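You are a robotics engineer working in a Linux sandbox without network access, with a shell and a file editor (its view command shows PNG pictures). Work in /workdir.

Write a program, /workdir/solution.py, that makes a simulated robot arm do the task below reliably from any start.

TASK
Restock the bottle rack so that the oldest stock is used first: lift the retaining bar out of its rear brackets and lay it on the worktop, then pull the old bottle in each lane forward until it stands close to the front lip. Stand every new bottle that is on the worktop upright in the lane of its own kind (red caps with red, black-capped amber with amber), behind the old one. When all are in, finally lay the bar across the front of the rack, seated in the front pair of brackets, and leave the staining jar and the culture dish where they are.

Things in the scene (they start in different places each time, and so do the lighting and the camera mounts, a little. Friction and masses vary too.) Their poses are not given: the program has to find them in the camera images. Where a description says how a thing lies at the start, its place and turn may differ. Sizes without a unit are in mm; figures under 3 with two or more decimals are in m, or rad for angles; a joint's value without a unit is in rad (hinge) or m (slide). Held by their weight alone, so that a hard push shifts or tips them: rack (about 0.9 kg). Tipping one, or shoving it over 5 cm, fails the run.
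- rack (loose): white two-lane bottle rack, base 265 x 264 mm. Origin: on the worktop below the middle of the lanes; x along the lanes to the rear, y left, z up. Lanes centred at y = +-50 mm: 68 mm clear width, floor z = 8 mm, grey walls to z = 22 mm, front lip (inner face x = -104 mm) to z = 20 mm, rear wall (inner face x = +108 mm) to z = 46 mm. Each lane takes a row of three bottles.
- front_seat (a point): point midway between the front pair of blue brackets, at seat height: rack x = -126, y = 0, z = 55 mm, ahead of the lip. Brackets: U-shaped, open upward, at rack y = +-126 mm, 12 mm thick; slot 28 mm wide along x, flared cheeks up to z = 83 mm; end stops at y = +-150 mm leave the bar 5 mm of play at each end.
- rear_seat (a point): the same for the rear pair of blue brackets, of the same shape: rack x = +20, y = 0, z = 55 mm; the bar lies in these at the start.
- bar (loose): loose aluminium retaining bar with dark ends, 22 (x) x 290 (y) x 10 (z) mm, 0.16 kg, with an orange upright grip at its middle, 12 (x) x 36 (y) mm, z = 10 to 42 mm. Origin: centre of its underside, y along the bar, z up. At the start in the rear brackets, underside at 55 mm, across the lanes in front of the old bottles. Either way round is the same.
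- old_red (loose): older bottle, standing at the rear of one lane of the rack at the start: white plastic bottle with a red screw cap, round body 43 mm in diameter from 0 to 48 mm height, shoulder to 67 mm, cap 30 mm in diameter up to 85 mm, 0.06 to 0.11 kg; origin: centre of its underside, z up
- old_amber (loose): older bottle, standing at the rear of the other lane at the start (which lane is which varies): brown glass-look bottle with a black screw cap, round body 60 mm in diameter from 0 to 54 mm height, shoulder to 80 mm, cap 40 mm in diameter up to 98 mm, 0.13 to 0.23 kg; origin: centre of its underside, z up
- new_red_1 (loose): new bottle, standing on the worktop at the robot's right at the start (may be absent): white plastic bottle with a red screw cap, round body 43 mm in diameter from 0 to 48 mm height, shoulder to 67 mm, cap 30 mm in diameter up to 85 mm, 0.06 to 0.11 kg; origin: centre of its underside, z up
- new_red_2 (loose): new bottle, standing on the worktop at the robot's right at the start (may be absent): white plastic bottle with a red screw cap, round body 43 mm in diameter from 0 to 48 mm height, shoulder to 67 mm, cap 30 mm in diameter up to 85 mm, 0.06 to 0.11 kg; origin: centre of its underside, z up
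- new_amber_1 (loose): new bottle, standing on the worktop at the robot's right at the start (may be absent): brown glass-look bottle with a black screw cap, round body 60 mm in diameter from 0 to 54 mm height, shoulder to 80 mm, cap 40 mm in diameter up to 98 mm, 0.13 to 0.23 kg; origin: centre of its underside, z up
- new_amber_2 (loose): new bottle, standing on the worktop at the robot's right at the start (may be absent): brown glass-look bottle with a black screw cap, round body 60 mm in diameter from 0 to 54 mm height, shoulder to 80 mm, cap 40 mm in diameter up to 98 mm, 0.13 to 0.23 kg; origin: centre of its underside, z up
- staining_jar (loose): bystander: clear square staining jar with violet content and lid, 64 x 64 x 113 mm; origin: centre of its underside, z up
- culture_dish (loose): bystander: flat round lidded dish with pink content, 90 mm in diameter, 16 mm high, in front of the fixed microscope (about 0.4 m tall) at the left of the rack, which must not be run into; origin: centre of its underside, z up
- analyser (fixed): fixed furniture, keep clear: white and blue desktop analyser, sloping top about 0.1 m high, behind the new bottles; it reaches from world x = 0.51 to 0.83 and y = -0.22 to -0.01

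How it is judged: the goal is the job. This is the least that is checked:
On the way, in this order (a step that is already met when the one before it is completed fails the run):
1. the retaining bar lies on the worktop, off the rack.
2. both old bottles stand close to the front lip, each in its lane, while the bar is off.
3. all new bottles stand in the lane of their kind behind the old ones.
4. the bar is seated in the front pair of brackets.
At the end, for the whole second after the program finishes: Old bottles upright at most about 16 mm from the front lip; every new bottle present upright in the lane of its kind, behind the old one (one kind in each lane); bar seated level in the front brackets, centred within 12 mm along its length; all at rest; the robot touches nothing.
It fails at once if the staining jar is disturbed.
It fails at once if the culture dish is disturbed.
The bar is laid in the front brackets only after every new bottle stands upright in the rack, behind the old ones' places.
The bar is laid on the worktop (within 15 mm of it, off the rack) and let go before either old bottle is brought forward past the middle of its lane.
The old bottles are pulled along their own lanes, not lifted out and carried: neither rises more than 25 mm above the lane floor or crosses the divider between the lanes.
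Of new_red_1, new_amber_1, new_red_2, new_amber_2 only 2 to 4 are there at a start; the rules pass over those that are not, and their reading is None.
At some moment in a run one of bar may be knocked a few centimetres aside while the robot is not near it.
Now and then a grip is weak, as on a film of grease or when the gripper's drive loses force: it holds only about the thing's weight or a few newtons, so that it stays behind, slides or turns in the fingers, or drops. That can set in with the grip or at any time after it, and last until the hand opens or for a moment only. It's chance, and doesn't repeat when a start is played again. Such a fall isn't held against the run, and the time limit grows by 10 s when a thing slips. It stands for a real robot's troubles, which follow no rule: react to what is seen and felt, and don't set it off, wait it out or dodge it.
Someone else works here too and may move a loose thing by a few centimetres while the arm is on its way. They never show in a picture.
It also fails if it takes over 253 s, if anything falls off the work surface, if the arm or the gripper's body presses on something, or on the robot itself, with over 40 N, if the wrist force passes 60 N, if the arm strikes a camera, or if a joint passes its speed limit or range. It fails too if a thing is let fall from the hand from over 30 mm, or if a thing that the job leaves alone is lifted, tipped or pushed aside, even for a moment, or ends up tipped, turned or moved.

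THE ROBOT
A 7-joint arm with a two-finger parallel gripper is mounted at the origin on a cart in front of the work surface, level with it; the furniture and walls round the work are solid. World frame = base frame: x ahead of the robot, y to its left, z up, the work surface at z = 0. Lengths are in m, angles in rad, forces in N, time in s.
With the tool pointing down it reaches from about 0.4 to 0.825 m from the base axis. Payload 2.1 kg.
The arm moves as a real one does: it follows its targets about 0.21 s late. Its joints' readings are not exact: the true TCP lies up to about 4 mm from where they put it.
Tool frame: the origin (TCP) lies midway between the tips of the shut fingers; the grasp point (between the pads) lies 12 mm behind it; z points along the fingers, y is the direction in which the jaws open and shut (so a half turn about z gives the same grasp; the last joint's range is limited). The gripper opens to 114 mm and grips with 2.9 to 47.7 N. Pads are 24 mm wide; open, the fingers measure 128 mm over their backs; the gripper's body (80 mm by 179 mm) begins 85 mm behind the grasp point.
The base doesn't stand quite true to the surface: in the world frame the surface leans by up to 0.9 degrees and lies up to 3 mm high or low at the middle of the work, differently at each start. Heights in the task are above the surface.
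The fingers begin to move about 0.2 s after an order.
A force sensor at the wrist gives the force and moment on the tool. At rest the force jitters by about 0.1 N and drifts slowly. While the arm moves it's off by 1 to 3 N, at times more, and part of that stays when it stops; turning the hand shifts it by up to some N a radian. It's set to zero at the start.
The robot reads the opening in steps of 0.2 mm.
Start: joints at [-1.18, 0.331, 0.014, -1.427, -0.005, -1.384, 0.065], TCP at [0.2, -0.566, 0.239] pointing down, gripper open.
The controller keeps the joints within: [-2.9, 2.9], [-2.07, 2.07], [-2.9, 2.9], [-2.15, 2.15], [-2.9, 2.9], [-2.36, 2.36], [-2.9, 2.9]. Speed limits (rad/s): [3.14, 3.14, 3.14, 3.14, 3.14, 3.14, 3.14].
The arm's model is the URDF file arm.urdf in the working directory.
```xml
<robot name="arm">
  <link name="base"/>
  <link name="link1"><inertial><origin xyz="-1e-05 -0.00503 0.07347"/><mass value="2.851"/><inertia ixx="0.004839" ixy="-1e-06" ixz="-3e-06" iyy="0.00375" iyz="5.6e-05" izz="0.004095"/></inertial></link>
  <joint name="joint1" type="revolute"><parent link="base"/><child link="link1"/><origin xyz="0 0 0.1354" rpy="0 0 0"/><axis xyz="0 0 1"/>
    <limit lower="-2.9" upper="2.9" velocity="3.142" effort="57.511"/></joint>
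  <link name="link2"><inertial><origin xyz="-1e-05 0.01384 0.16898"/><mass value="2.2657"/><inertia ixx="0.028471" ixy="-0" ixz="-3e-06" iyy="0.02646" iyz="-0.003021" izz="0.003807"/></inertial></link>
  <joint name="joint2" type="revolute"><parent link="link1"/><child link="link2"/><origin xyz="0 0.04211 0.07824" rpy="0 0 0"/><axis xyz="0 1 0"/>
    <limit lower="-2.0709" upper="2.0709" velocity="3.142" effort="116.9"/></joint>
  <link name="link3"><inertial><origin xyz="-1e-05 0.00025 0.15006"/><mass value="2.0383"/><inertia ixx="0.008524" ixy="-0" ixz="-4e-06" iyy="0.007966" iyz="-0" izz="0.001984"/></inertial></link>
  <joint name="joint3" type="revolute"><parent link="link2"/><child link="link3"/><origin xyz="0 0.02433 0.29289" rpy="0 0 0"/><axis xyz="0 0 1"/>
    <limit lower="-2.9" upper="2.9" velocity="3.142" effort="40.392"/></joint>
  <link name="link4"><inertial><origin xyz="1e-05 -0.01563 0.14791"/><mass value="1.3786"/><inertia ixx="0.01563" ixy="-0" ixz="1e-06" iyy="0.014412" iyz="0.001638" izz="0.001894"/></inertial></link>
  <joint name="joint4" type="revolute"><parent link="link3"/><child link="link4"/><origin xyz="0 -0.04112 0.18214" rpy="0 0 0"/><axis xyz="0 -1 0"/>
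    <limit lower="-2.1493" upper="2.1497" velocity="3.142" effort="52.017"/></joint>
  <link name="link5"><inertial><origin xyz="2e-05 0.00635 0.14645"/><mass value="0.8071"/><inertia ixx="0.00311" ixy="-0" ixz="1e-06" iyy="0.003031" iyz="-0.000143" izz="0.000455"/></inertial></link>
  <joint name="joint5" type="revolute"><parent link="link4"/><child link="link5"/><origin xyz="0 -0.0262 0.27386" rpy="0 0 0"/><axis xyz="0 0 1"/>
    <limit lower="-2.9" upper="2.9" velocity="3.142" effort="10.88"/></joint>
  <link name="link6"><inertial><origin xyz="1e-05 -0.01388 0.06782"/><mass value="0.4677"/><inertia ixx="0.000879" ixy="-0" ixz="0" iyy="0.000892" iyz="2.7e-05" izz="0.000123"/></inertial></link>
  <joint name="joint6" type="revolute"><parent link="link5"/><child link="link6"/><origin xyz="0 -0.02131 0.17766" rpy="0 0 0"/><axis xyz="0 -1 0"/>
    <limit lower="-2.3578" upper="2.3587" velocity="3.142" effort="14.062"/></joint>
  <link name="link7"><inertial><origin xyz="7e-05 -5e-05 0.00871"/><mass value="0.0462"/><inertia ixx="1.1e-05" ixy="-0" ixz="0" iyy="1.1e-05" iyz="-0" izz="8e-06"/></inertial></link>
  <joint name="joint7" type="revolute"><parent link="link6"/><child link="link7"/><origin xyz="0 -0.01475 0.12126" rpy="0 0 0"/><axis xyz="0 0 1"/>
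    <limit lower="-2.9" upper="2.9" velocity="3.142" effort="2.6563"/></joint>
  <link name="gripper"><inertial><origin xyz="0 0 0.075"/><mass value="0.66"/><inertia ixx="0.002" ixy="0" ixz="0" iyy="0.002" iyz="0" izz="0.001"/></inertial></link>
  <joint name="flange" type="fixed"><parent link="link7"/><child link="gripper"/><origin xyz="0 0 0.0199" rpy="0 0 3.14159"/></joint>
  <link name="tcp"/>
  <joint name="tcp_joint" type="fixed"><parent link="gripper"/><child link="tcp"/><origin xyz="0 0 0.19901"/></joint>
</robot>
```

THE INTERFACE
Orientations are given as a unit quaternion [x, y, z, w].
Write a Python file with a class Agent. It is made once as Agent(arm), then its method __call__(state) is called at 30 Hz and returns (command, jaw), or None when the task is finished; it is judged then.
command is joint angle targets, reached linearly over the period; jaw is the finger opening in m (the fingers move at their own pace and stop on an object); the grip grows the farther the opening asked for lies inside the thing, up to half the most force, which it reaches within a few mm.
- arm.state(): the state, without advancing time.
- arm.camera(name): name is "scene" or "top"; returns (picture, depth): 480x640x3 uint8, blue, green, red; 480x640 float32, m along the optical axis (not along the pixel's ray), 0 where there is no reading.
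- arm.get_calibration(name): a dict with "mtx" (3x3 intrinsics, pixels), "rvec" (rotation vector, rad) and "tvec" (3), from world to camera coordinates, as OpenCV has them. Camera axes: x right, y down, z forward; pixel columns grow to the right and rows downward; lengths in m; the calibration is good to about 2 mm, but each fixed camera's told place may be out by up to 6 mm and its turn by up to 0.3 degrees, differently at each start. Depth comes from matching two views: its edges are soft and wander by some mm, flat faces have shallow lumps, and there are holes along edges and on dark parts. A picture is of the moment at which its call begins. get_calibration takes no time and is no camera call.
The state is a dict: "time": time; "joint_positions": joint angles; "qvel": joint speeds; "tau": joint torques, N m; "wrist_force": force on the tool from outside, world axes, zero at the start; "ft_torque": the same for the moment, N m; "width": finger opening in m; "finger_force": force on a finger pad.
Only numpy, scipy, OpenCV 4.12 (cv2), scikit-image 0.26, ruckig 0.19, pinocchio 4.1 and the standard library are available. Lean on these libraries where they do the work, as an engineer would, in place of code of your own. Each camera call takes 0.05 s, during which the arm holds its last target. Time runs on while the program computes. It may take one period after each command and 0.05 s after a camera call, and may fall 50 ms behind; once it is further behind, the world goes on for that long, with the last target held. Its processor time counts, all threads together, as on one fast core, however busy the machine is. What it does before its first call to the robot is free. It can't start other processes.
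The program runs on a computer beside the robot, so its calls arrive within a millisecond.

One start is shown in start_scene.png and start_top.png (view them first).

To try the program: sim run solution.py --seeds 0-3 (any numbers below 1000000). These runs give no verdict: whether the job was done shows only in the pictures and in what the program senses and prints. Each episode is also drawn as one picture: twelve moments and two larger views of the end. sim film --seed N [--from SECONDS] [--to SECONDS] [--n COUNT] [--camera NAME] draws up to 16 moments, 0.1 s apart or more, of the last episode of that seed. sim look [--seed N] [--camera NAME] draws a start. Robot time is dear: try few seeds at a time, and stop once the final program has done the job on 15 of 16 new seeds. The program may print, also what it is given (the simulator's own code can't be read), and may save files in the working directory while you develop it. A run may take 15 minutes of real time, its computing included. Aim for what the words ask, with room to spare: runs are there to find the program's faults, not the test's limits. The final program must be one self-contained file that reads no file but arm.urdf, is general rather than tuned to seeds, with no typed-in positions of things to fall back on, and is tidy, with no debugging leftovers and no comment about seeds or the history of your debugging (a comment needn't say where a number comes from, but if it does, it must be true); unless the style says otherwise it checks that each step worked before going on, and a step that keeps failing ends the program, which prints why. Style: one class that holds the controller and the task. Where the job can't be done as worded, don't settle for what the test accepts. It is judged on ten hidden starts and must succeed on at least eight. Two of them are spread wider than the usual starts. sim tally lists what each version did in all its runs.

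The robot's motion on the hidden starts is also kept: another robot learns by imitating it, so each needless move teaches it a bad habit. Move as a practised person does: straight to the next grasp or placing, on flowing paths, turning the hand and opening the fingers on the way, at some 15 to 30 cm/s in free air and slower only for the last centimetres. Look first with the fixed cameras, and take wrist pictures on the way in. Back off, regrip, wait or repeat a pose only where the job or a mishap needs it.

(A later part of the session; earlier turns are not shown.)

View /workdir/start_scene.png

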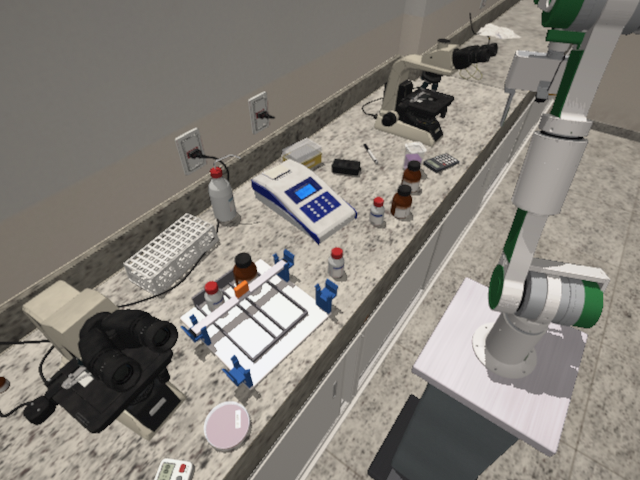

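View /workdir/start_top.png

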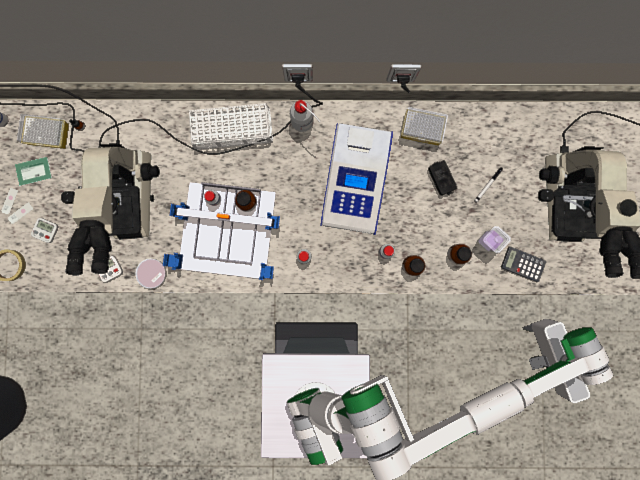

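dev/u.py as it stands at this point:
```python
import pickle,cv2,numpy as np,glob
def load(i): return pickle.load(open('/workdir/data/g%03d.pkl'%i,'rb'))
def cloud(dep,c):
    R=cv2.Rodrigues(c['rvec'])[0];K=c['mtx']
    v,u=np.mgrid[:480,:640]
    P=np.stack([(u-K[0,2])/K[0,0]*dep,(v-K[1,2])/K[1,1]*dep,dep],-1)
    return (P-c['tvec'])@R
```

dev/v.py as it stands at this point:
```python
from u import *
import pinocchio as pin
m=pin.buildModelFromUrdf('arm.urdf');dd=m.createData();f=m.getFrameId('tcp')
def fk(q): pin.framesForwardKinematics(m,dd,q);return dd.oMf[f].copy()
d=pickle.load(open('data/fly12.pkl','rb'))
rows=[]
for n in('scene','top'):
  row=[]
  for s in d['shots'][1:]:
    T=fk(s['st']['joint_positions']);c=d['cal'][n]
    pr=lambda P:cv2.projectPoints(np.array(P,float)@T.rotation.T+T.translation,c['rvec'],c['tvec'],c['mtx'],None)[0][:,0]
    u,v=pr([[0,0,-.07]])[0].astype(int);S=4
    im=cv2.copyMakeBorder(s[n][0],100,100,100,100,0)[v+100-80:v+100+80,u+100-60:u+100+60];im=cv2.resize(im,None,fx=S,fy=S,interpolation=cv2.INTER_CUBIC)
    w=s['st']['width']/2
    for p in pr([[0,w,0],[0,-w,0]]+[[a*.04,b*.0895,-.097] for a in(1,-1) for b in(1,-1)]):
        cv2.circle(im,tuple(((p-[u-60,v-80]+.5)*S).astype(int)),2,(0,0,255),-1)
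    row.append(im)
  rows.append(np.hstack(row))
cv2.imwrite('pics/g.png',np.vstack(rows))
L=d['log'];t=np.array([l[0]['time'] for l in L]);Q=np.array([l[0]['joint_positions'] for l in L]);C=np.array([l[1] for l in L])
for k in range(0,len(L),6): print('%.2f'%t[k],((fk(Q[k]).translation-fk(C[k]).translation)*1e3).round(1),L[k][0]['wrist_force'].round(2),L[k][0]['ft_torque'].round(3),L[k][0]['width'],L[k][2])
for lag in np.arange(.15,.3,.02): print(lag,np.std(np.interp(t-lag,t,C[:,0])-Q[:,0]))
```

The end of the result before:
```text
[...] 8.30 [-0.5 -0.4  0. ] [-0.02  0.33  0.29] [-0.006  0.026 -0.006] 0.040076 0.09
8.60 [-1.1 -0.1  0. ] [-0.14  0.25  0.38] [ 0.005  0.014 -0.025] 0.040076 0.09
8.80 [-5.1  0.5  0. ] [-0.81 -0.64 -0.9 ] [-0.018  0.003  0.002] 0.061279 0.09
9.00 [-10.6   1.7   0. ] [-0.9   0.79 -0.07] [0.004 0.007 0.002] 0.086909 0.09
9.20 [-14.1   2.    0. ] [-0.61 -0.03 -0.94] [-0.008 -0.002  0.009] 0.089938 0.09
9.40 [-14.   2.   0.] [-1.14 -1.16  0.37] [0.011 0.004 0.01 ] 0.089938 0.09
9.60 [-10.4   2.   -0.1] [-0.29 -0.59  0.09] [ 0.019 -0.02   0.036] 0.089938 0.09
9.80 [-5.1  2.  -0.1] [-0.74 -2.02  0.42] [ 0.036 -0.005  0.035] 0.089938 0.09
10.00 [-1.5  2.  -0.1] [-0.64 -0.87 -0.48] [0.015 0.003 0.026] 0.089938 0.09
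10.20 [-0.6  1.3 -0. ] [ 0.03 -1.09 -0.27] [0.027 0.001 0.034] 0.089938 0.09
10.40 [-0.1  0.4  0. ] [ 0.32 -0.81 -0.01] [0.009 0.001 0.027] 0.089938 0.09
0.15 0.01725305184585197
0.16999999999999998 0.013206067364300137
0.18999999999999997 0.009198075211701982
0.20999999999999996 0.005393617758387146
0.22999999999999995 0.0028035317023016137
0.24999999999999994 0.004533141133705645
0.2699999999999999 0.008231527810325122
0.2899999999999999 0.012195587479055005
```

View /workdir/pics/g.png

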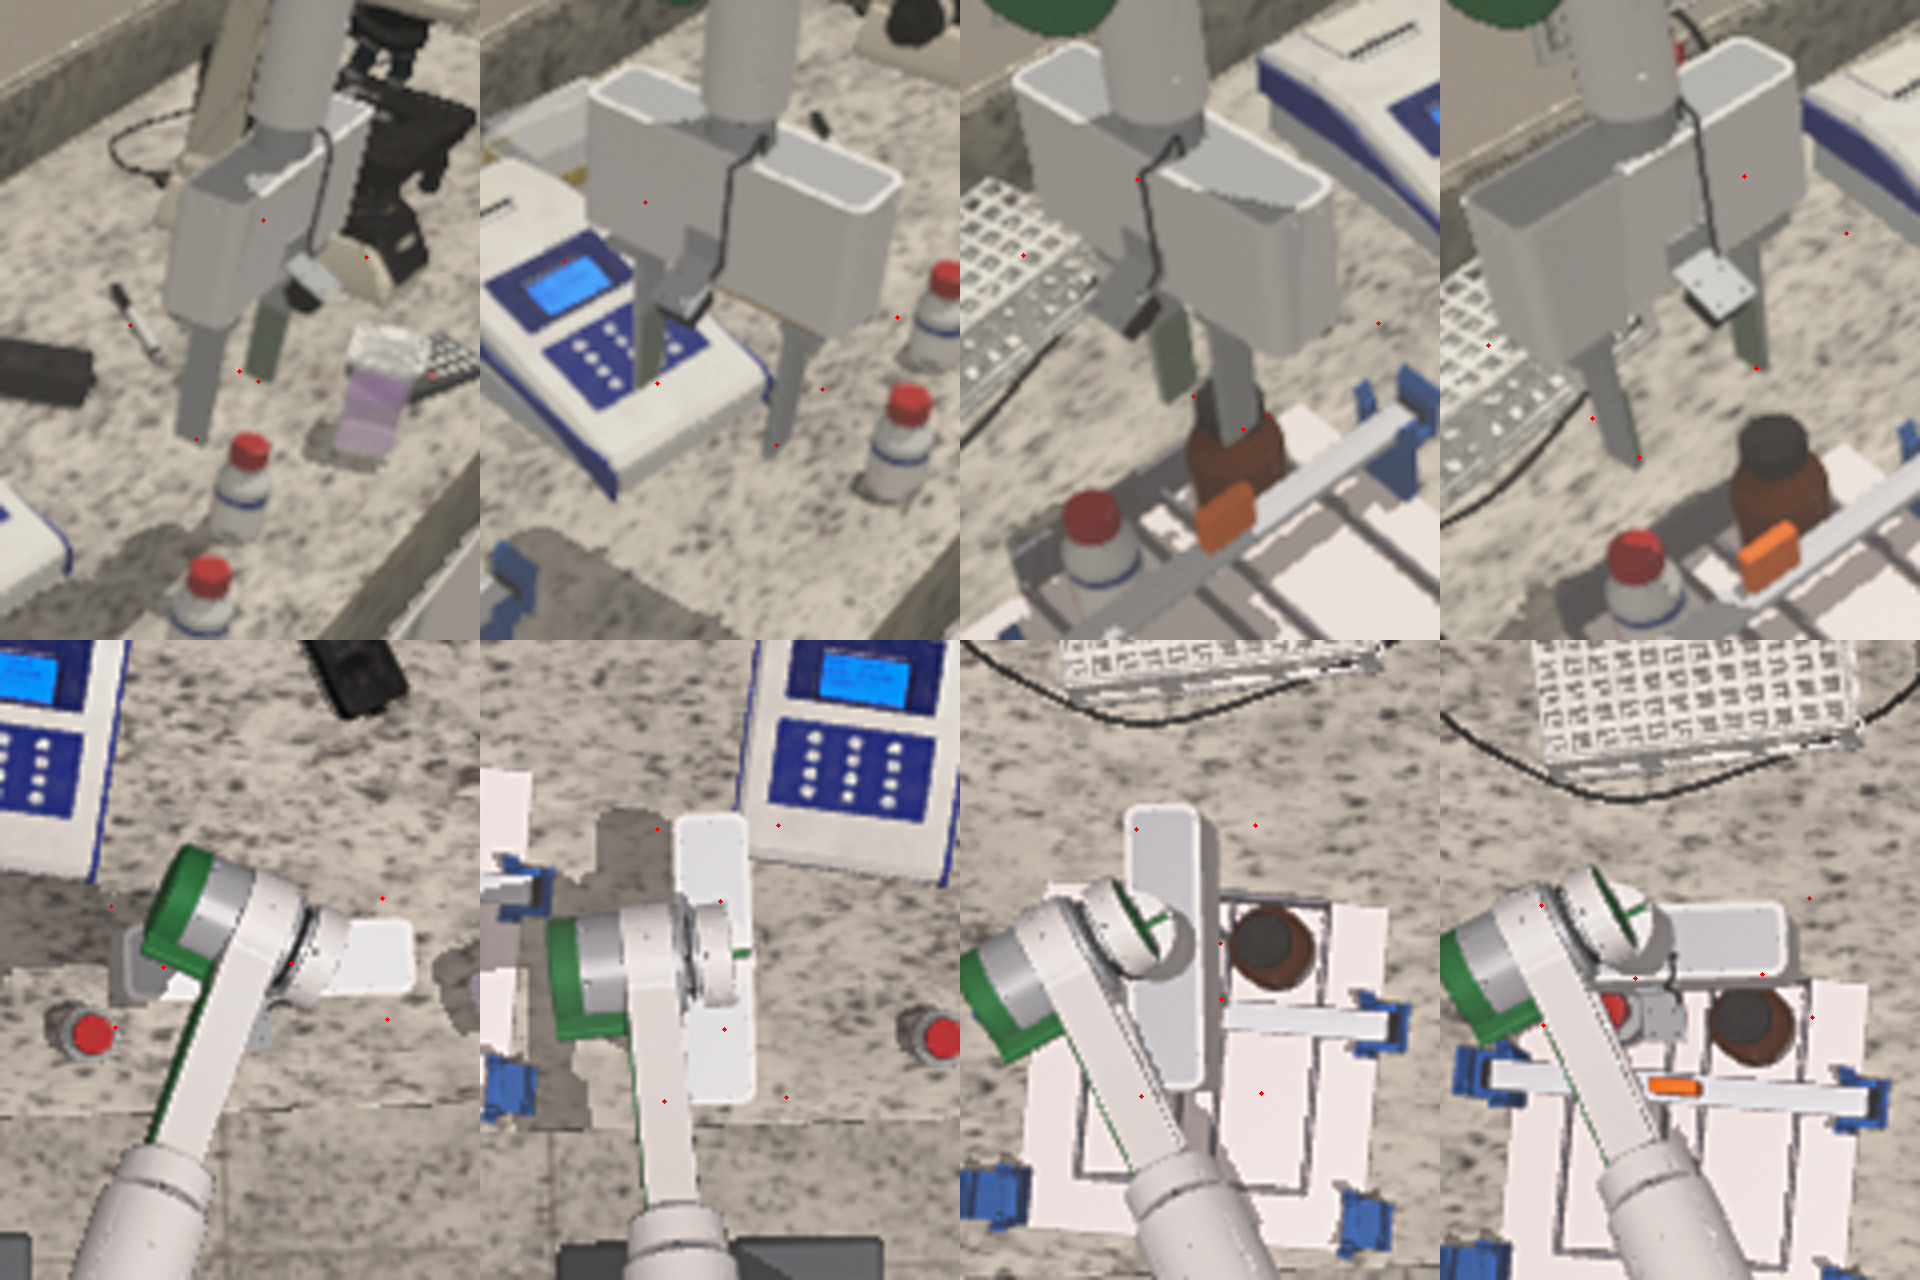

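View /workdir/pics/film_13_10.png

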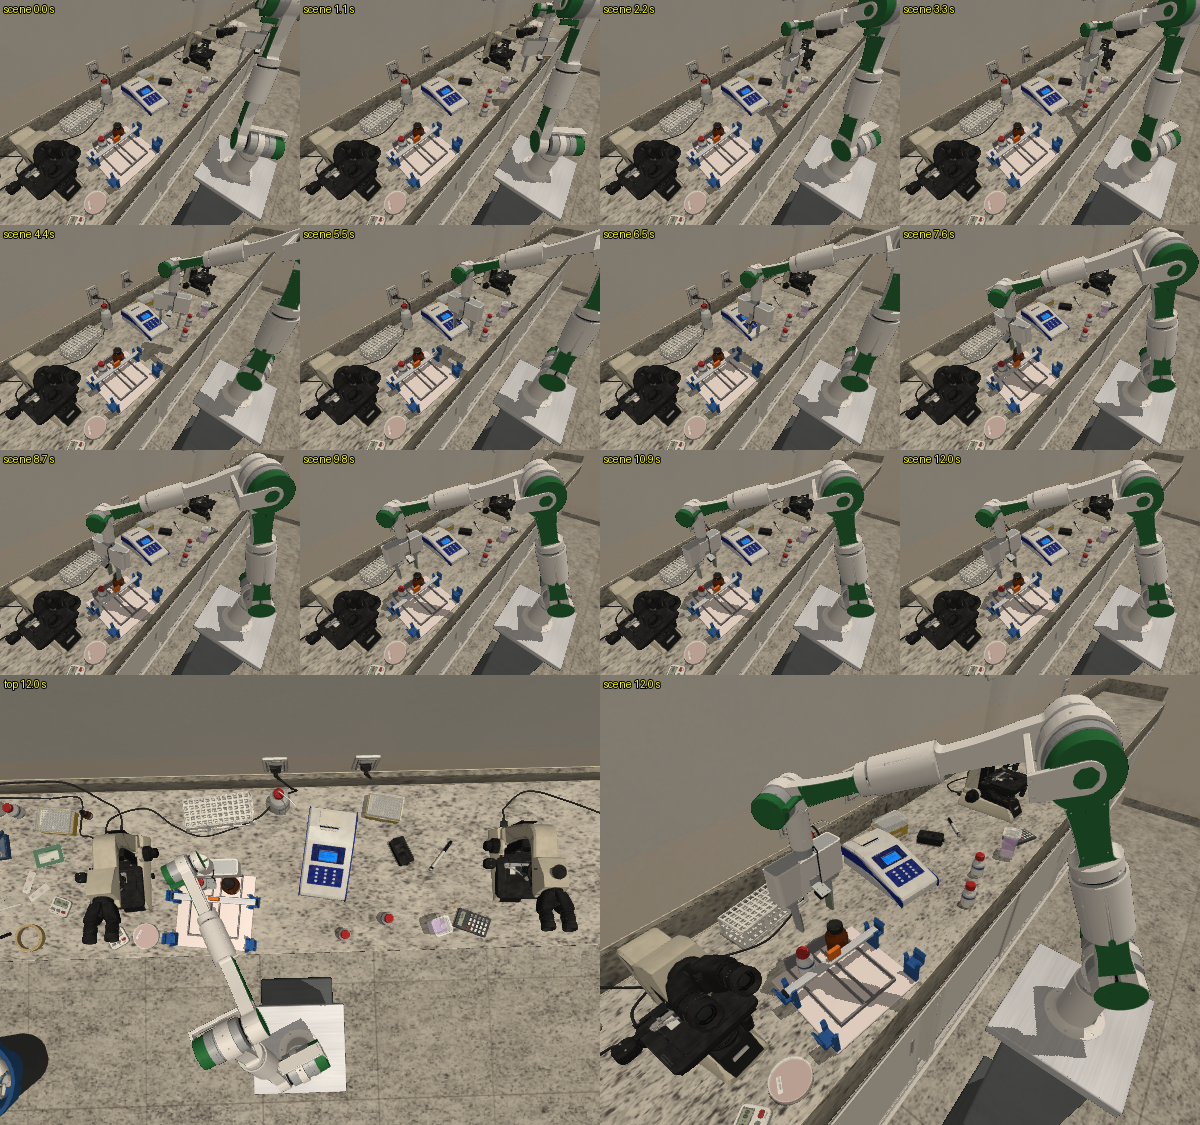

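```bash
cd /workdir; cat >> dev/u.py <<'E'
import pinocchio as pin
_m=pin.buildModelFromUrdf('/workdir/arm.urdf');_d=_m.createData();_f=_m.getFrameId('tcp')
def fk(q): pin.framesForwardKinematics(_m,_d,q);return _d.oMf[_f].copy()
def proj(c,P): return cv2.projectPoints(np.asarray(P,float).reshape(-1,3),c['rvec'],c['tvec'],c['mtx'],None)[0][:,0]
def rect(im,c,O,ex,ey,xr,yr,res=.0004,g=.02):
    X,Y=np.meshgrid(np.arange(*xr,res),np.arange(*yr,res))
    uv=proj(c,O+X[...,None]*ex+Y[...,None]*ey).reshape(*X.shape,2).astype(np.float32)
    o=cv2.remap(im,uv,None,cv2.INTER_CUBIC)
    for k in np.arange(np.ceil(xr[0]/g)*g,xr[1]-res,g): o[::5,int(round((k-xr[0])/res))]=(0,0,255) if abs(k)<1e-6 else (0,255,0)
    for k in np.arange(np.ceil(yr[0]/g)*g,yr[1]-res,g): o[int(round((k-yr[0])/res)),::5]=(0,0,255) if abs(k)<1e-6 else (0,255,0)
    return o
E
cat > dev/v.py <<'E'
from u import *
d=pickle.load(open('data/fly12.pkl','rb'))
rows=[]
for s in d['shots']:
    T=fk(s['st']['joint_positions']);R=T.rotation
    rows.append(np.hstack([rect(s[n][0],d['cal'][n],T.act(np.array([0,0,-.199])),R[:,1],R[:,0],(-.11,.11),(-.05,.05)) for n in('top','scene')]+[cv2.resize(rect(s['scene'][0],d['cal']['scene'],T.translation,R[:,2],R[:,1],(-.21,.01),(-.1,.1)),(550,250))]))
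cv2.imwrite('pics/g.png',np.vstack(rows))
ims=[]
for i in (10,3):
  d=load(i)
  for n,(a,b,c,e) in(('top',(160,290,160,300)),('scene',(240,400,165,350))):
    x=d[n][0][0][a:b,c:e];ims.append(cv2.resize(x,(950,850),interpolation=cv2.INTER_CUBIC))
cv2.imwrite('pics/r.png',np.vstack([np.hstack(ims[:2]),np.hstack(ims[2:])]))
E
python3 dev/v.py; sim look --seed 3 --camera wrist; sim look --seed 3 --camera xx
```

View /workdir/pics/g.png

View /workdir/pics/r.png

```text
refused: cameras: scene, top
refused: cameras: scene, top
```

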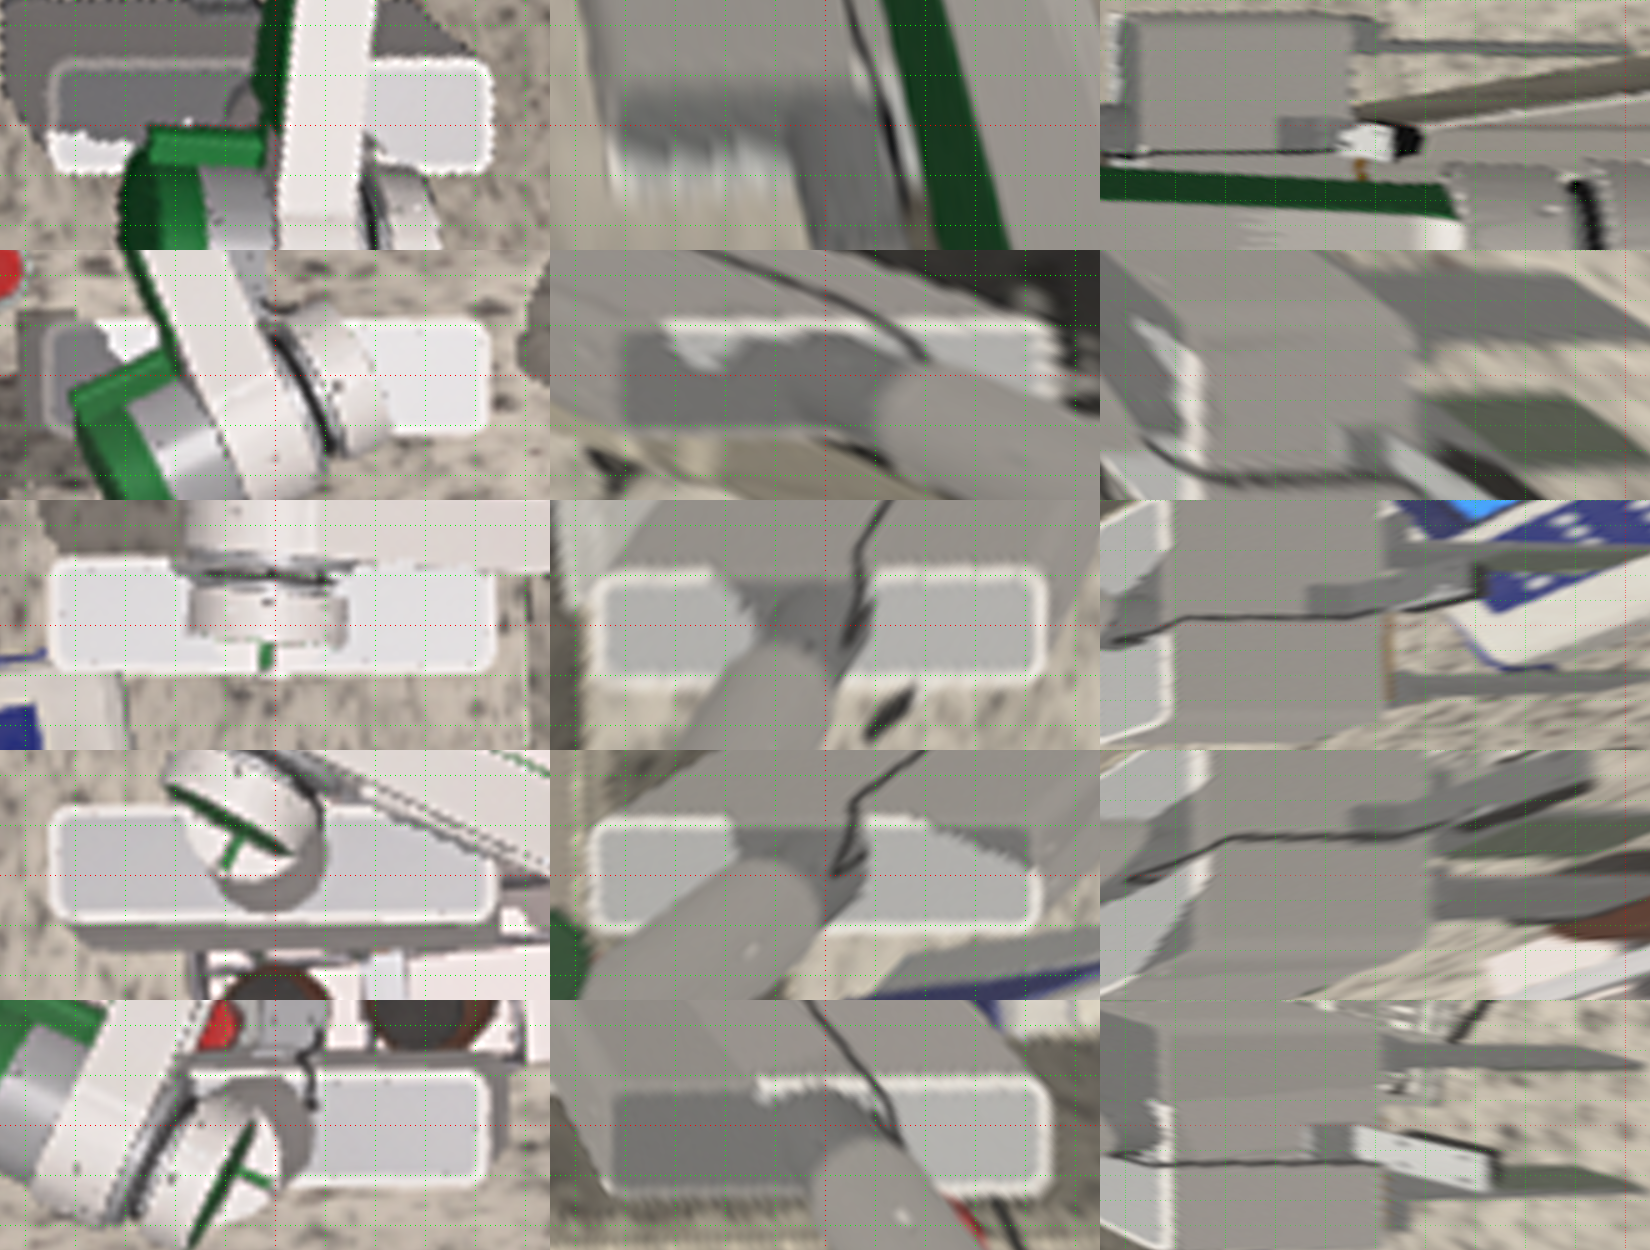

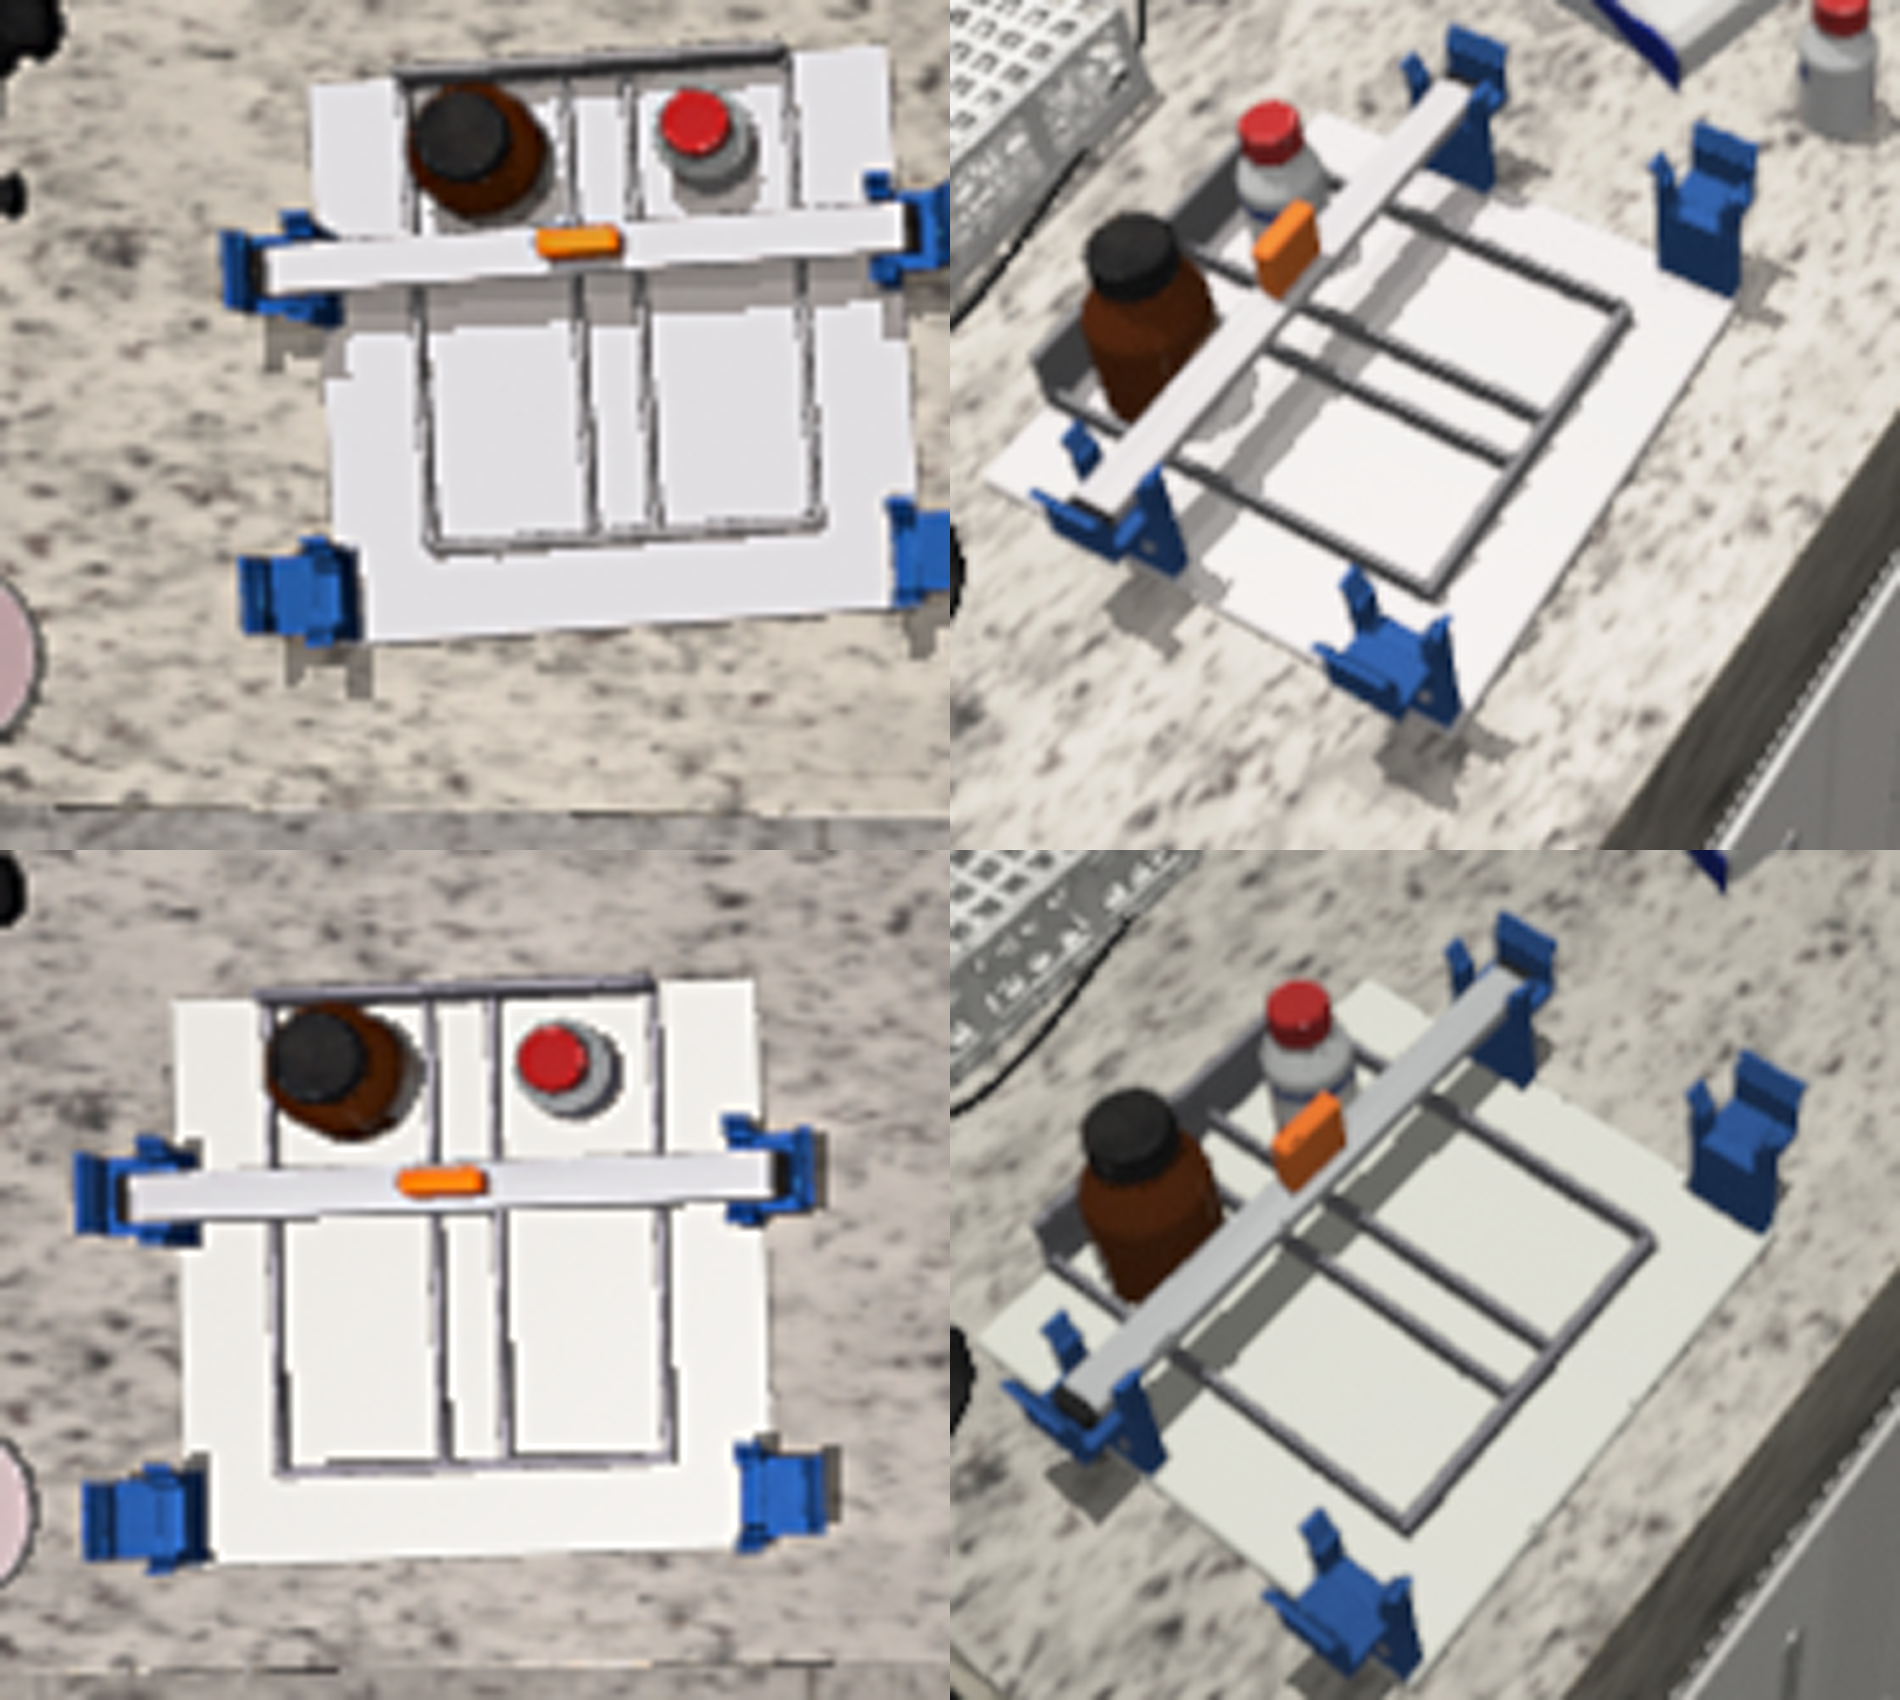

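```bash
cd /workdir; cat > dev/fitb.py <<'E'
from u import *
from scipy.optimize import minimize
from itertools import product
def box(x,y,z): return np.array(list(product(x,y,z)),float)
def bracket(p):
    px,sx,sz,cz,fi,fo,ex,et,ez,fy,ft,py=p*1e-3
    S=[box((-px,px),(.12,py),(.008,.055)),box((-sx,sx),(.12,.15+et),(sz,.055)),box((-ex,ex),(.15,.15+et),(.055,cz)),
       np.vstack([box((-ex,ex),(.15,.15+et),(cz,)),box((-ex,ex),(fy,fy+ft),(ez,))])]
    for s in(1,-1):
        S+=[box((s*.014,s*px),(.12,py),(.055,cz)),np.vstack([box((s*.014,s*px),(.12,py),(cz,)),box((s*fi,s*fo),(.12,py),(.083,))])]
    return S
def blue(im):
    f=im.astype(np.float32);f/=np.median(f[150:300,250:500].reshape(-1,3),0)/np.array([.88,.94,1])
    return np.clip(((f[...,0]-f[...,2])/(f[...,0]+.1)-.1)/.3,0,1).astype(np.float32)
def render(c,S,o,n=56):
    m=np.zeros((n*4,n*4),np.uint8)
    for s in S:
        uv=(proj(c,s)-o+.5)*4-.5
        cv2.fillConvexPoly(m,cv2.convexHull(np.round(uv*16).astype(np.int32)),255,8,4)
    return cv2.GaussianBlur(cv2.resize(m,(n,n),interpolation=cv2.INTER_AREA).astype(np.float32)/255,(0,0),.7)
def place(S,pose,sx,sy):
    c,s=np.cos(pose[2]),np.sin(pose[2]);R=np.array([[c,-s,0],[s,c,0],[0,0,1]])
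    return [(p*[1,sy,1]+[sx,0,0])@R.T+[pose[0],pose[1],0] for p in S]
items=[]
for i in range(12):
    d=load(i);c=d['top_cal'];B=blue(d['top'][0][0])
    best=[]
    X,Y=np.meshgrid(np.arange(.45,.65,.004),np.arange(.1,.35,.004));Bb=cv2.GaussianBlur(B,(0,0),4)
    for yaw in np.arange(-.3,.3,.02):
        sc=1
        for sx,sy in product((-.126,.02),(-.138,.138)):
            uv=proj(c,np.stack([X+sx*np.cos(yaw)-sy*np.sin(yaw),Y+sx*np.sin(yaw)+sy*np.cos(yaw),X*0+.06],-1)).astype(int);sc=sc*Bb[uv[:,1],uv[:,0]]
        k=sc.argmax();best.append((sc[k],X.flat[k],Y.flat[k],yaw))
    pose=max(best)[1:];print(np.round(pose,3))
    for n in('top','scene'):
        B=blue(d[n][0][0]);c=d[n+'_cal']
        for sy in(1,-1):
            o=proj(c,place([np.array([[0,.138,.05]])],pose,-.126,sy)[0])[0].astype(int)-28
            items.append(dict(c=c,pose=pose,sy=sy,o=o.astype(float),B=B[o[1]:o[1]+56,o[0]:o[0]+56].copy(),im=d[n][0][0][o[1]:o[1]+56,o[0]:o[0]+56]))
def cost(p,align=False):
    S=bracket(p);t=0
    for it in items:
        P=place(S,it['pose'],-.126,it['sy']);m=render(it['c'],P,it['o']);r=it['B']-m
        gy,gx=np.gradient(m);A=np.c_[gx.ravel(),gy.ravel()];k=np.linalg.lstsq(A,r.ravel(),rcond=None)[0]
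        if align: it['o']+=k
        t+=((r.ravel()-A@k)**2).sum()
    return t/len(items)
p=np.array([21,20,49,68,22,28,20,5,85,160,5,132.])
for _ in range(25):c0=cost(p,True)
print(c0)
for rnd in range(7):
    for j in range(len(p)):
        for st in(1,-1):
            while True:
                q=p.copy();q[j]+=st*(1 if rnd<4 else .5);c=cost(q)
                if c<c0:p,c0=q,c
                else:break
    c0=cost(p,True);c0=cost(p,True);print(p,c0)
T=[]
for it in items[:16]:
    m=render(it['c'],place(bracket(p),it['pose'],-.126,it['sy']),it['o'])
    T.append(np.vstack([it['im'],(np.dstack([it['B'],m,m])*255).astype(np.uint8)]))
cv2.imwrite('pics/g.png',cv2.resize(np.vstack([np.hstack(T[:8]),np.hstack(T[8:])]),None,fx=4,fy=4,interpolation=cv2.INTER_NEAREST))
E
time python3 dev/fitb.py
```

View /workdir/pics/g.png

```text
[ 0.534  0.264 -0.14 ]
[0.534 0.276 0.14 ]
[ 0.526  0.196 -0.12 ]
[0.53  0.268 0.04 ]
[ 0.602  0.168 -0.14 ]
[ 0.586  0.2   -0.08 ]
[ 0.522  0.208 -0.04 ]
[ 0.538  0.176 -0.08 ]
[0.562 0.24  0.1  ]
[ 0.506  0.288 -0.08 ]
[0.57  0.224 0.1  ]
[ 0.542  0.236 -0.16 ]
91.05482
[ 17.  17.  55.  65.  28.  28.  11.   6.  72. 154.   6. 130.] 40.40119
[ 18.  17.  55.  63.  28.  28.  16.   4.  75. 151.   6. 129.] 30.374237
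[ 19.  17.  54.  68.  28.  28.  16.   2.  77. 151.   6. 128.] 27.331474
[ 19.  17.  51.  70.  28.  28.  16.   1.  77. 150.   6. 127.] 26.518549
[ 20.   17.   50.5  71.5  28.   28.   16.5   0.5  77.5 150.    6.  126.5] 25.79296
[ 20.   17.   50.   72.   28.   28.   16.5   0.   77.5 150.    6.  126.5] 25.645859
[ 20.   17.   50.   72.5  28.   28.   16.5   0.   77.5 150.    6.  126.5] 25.602251

real	0m14.508s
user	0m14.282s
sys	0m0.347s
```

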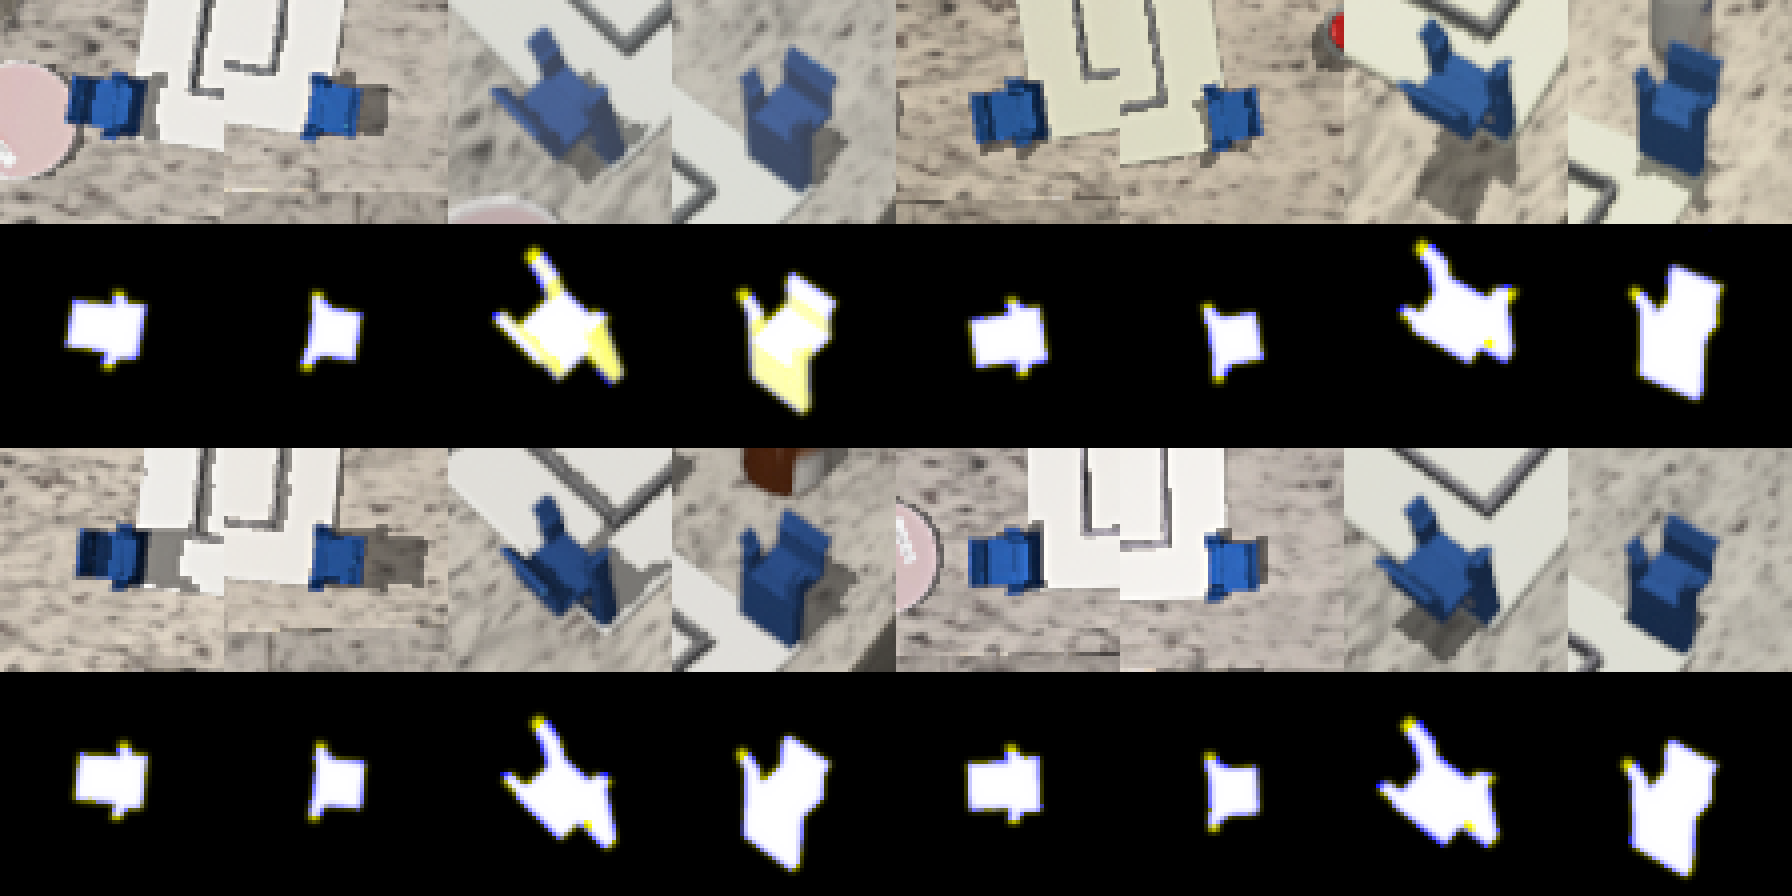

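```bash
cd /workdir; python3 - <<'E'
s=open('dev/fitb.py').read()
s=s.replace("-.1)/.3,0,1)","-.05)/.6,0,1)").replace("items.append(dict(c=c,","B=B/np.percentile(B[o[1]:o[1]+56,o[0]:o[0]+56][B[o[1]:o[1]+56,o[0]:o[0]+56]>.3],45);B=np.clip(B,0,1).astype(np.float32)\n            items.append(dict(c=c,")
s=s.replace("for j in range(len(p)):","for j in range(len(p)-1):")
open('dev/fitb.py','w').write(s)
E
python3 dev/fitb.py | tail -5
```

View /workdir/pics/g.png

```text
[ 18.  17.  52.  66.  28.  28.  16.   2.  79. 152.   5. 132.] 26.456472
[ 18.  17.  51.  67.  28.  28.  16.   2.  79. 152.   5. 132.] 26.373764
[ 18.   16.5  50.   67.5  28.   28.   16.5   2.   79.  152.    5.  132. ] 26.236433
[ 18.   16.5  50.   67.5  28.   28.   16.    2.   79.  152.    5.  132. ] 26.211222
[ 18.   16.5  50.   66.5  28.   28.   16.    2.   79.  152.    5.  132. ] 26.225
```

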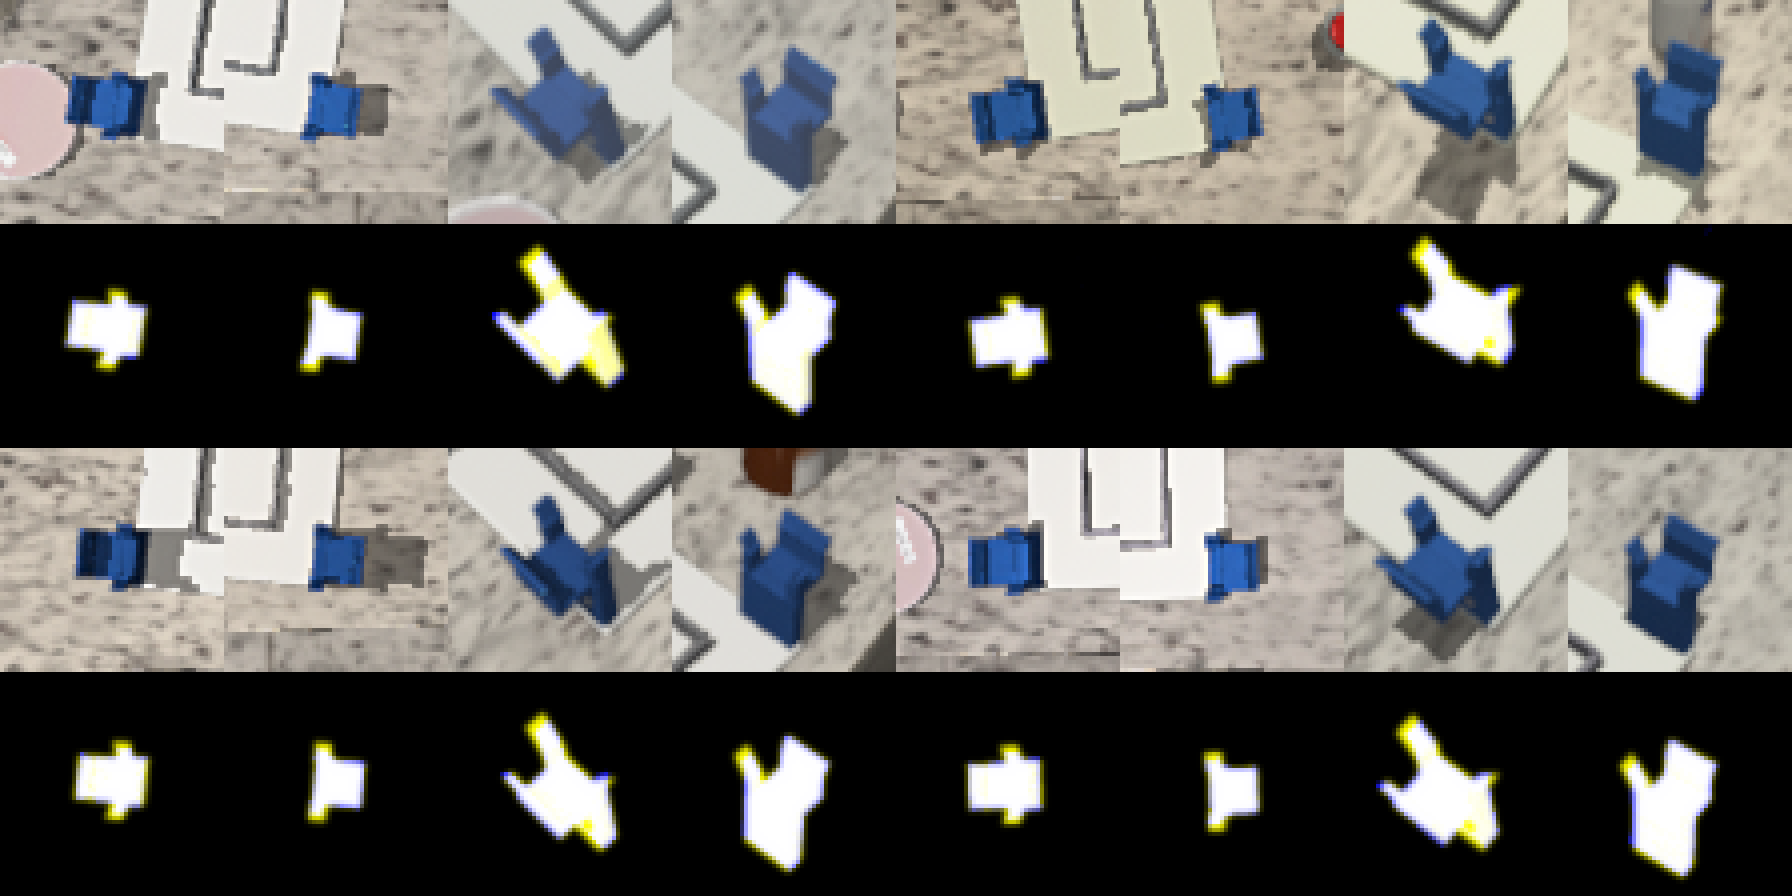

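```bash
cd /workdir; python3 - <<'E'
s=open('dev/fitb.py').read()
s=s.replace("=p*1e-3\n","=p*1e-3;fi=fo-.004;et=.004;ft=.003\n").replace("[21,20,49,68,22,28,20,5,85,160,5,132.]","[19,17,50,68,20,24,17,4,81,156,3,132.]")
open('dev/fitb.py','w').write(s)
E
python3 dev/fitb.py | tail -3
```

```text
[ 18.   17.   53.5  58.   20.   23.   16.    4.   81.  153.    3.  132. ] 20.706709
[ 18.   17.   53.5  58.   20.   23.   16.    4.   81.  153.    3.  132. ] 20.710651
[ 18.5  17.   53.5  57.5  20.   23.   16.    4.   80.5 153.5   3.  132. ] 20.819658
```

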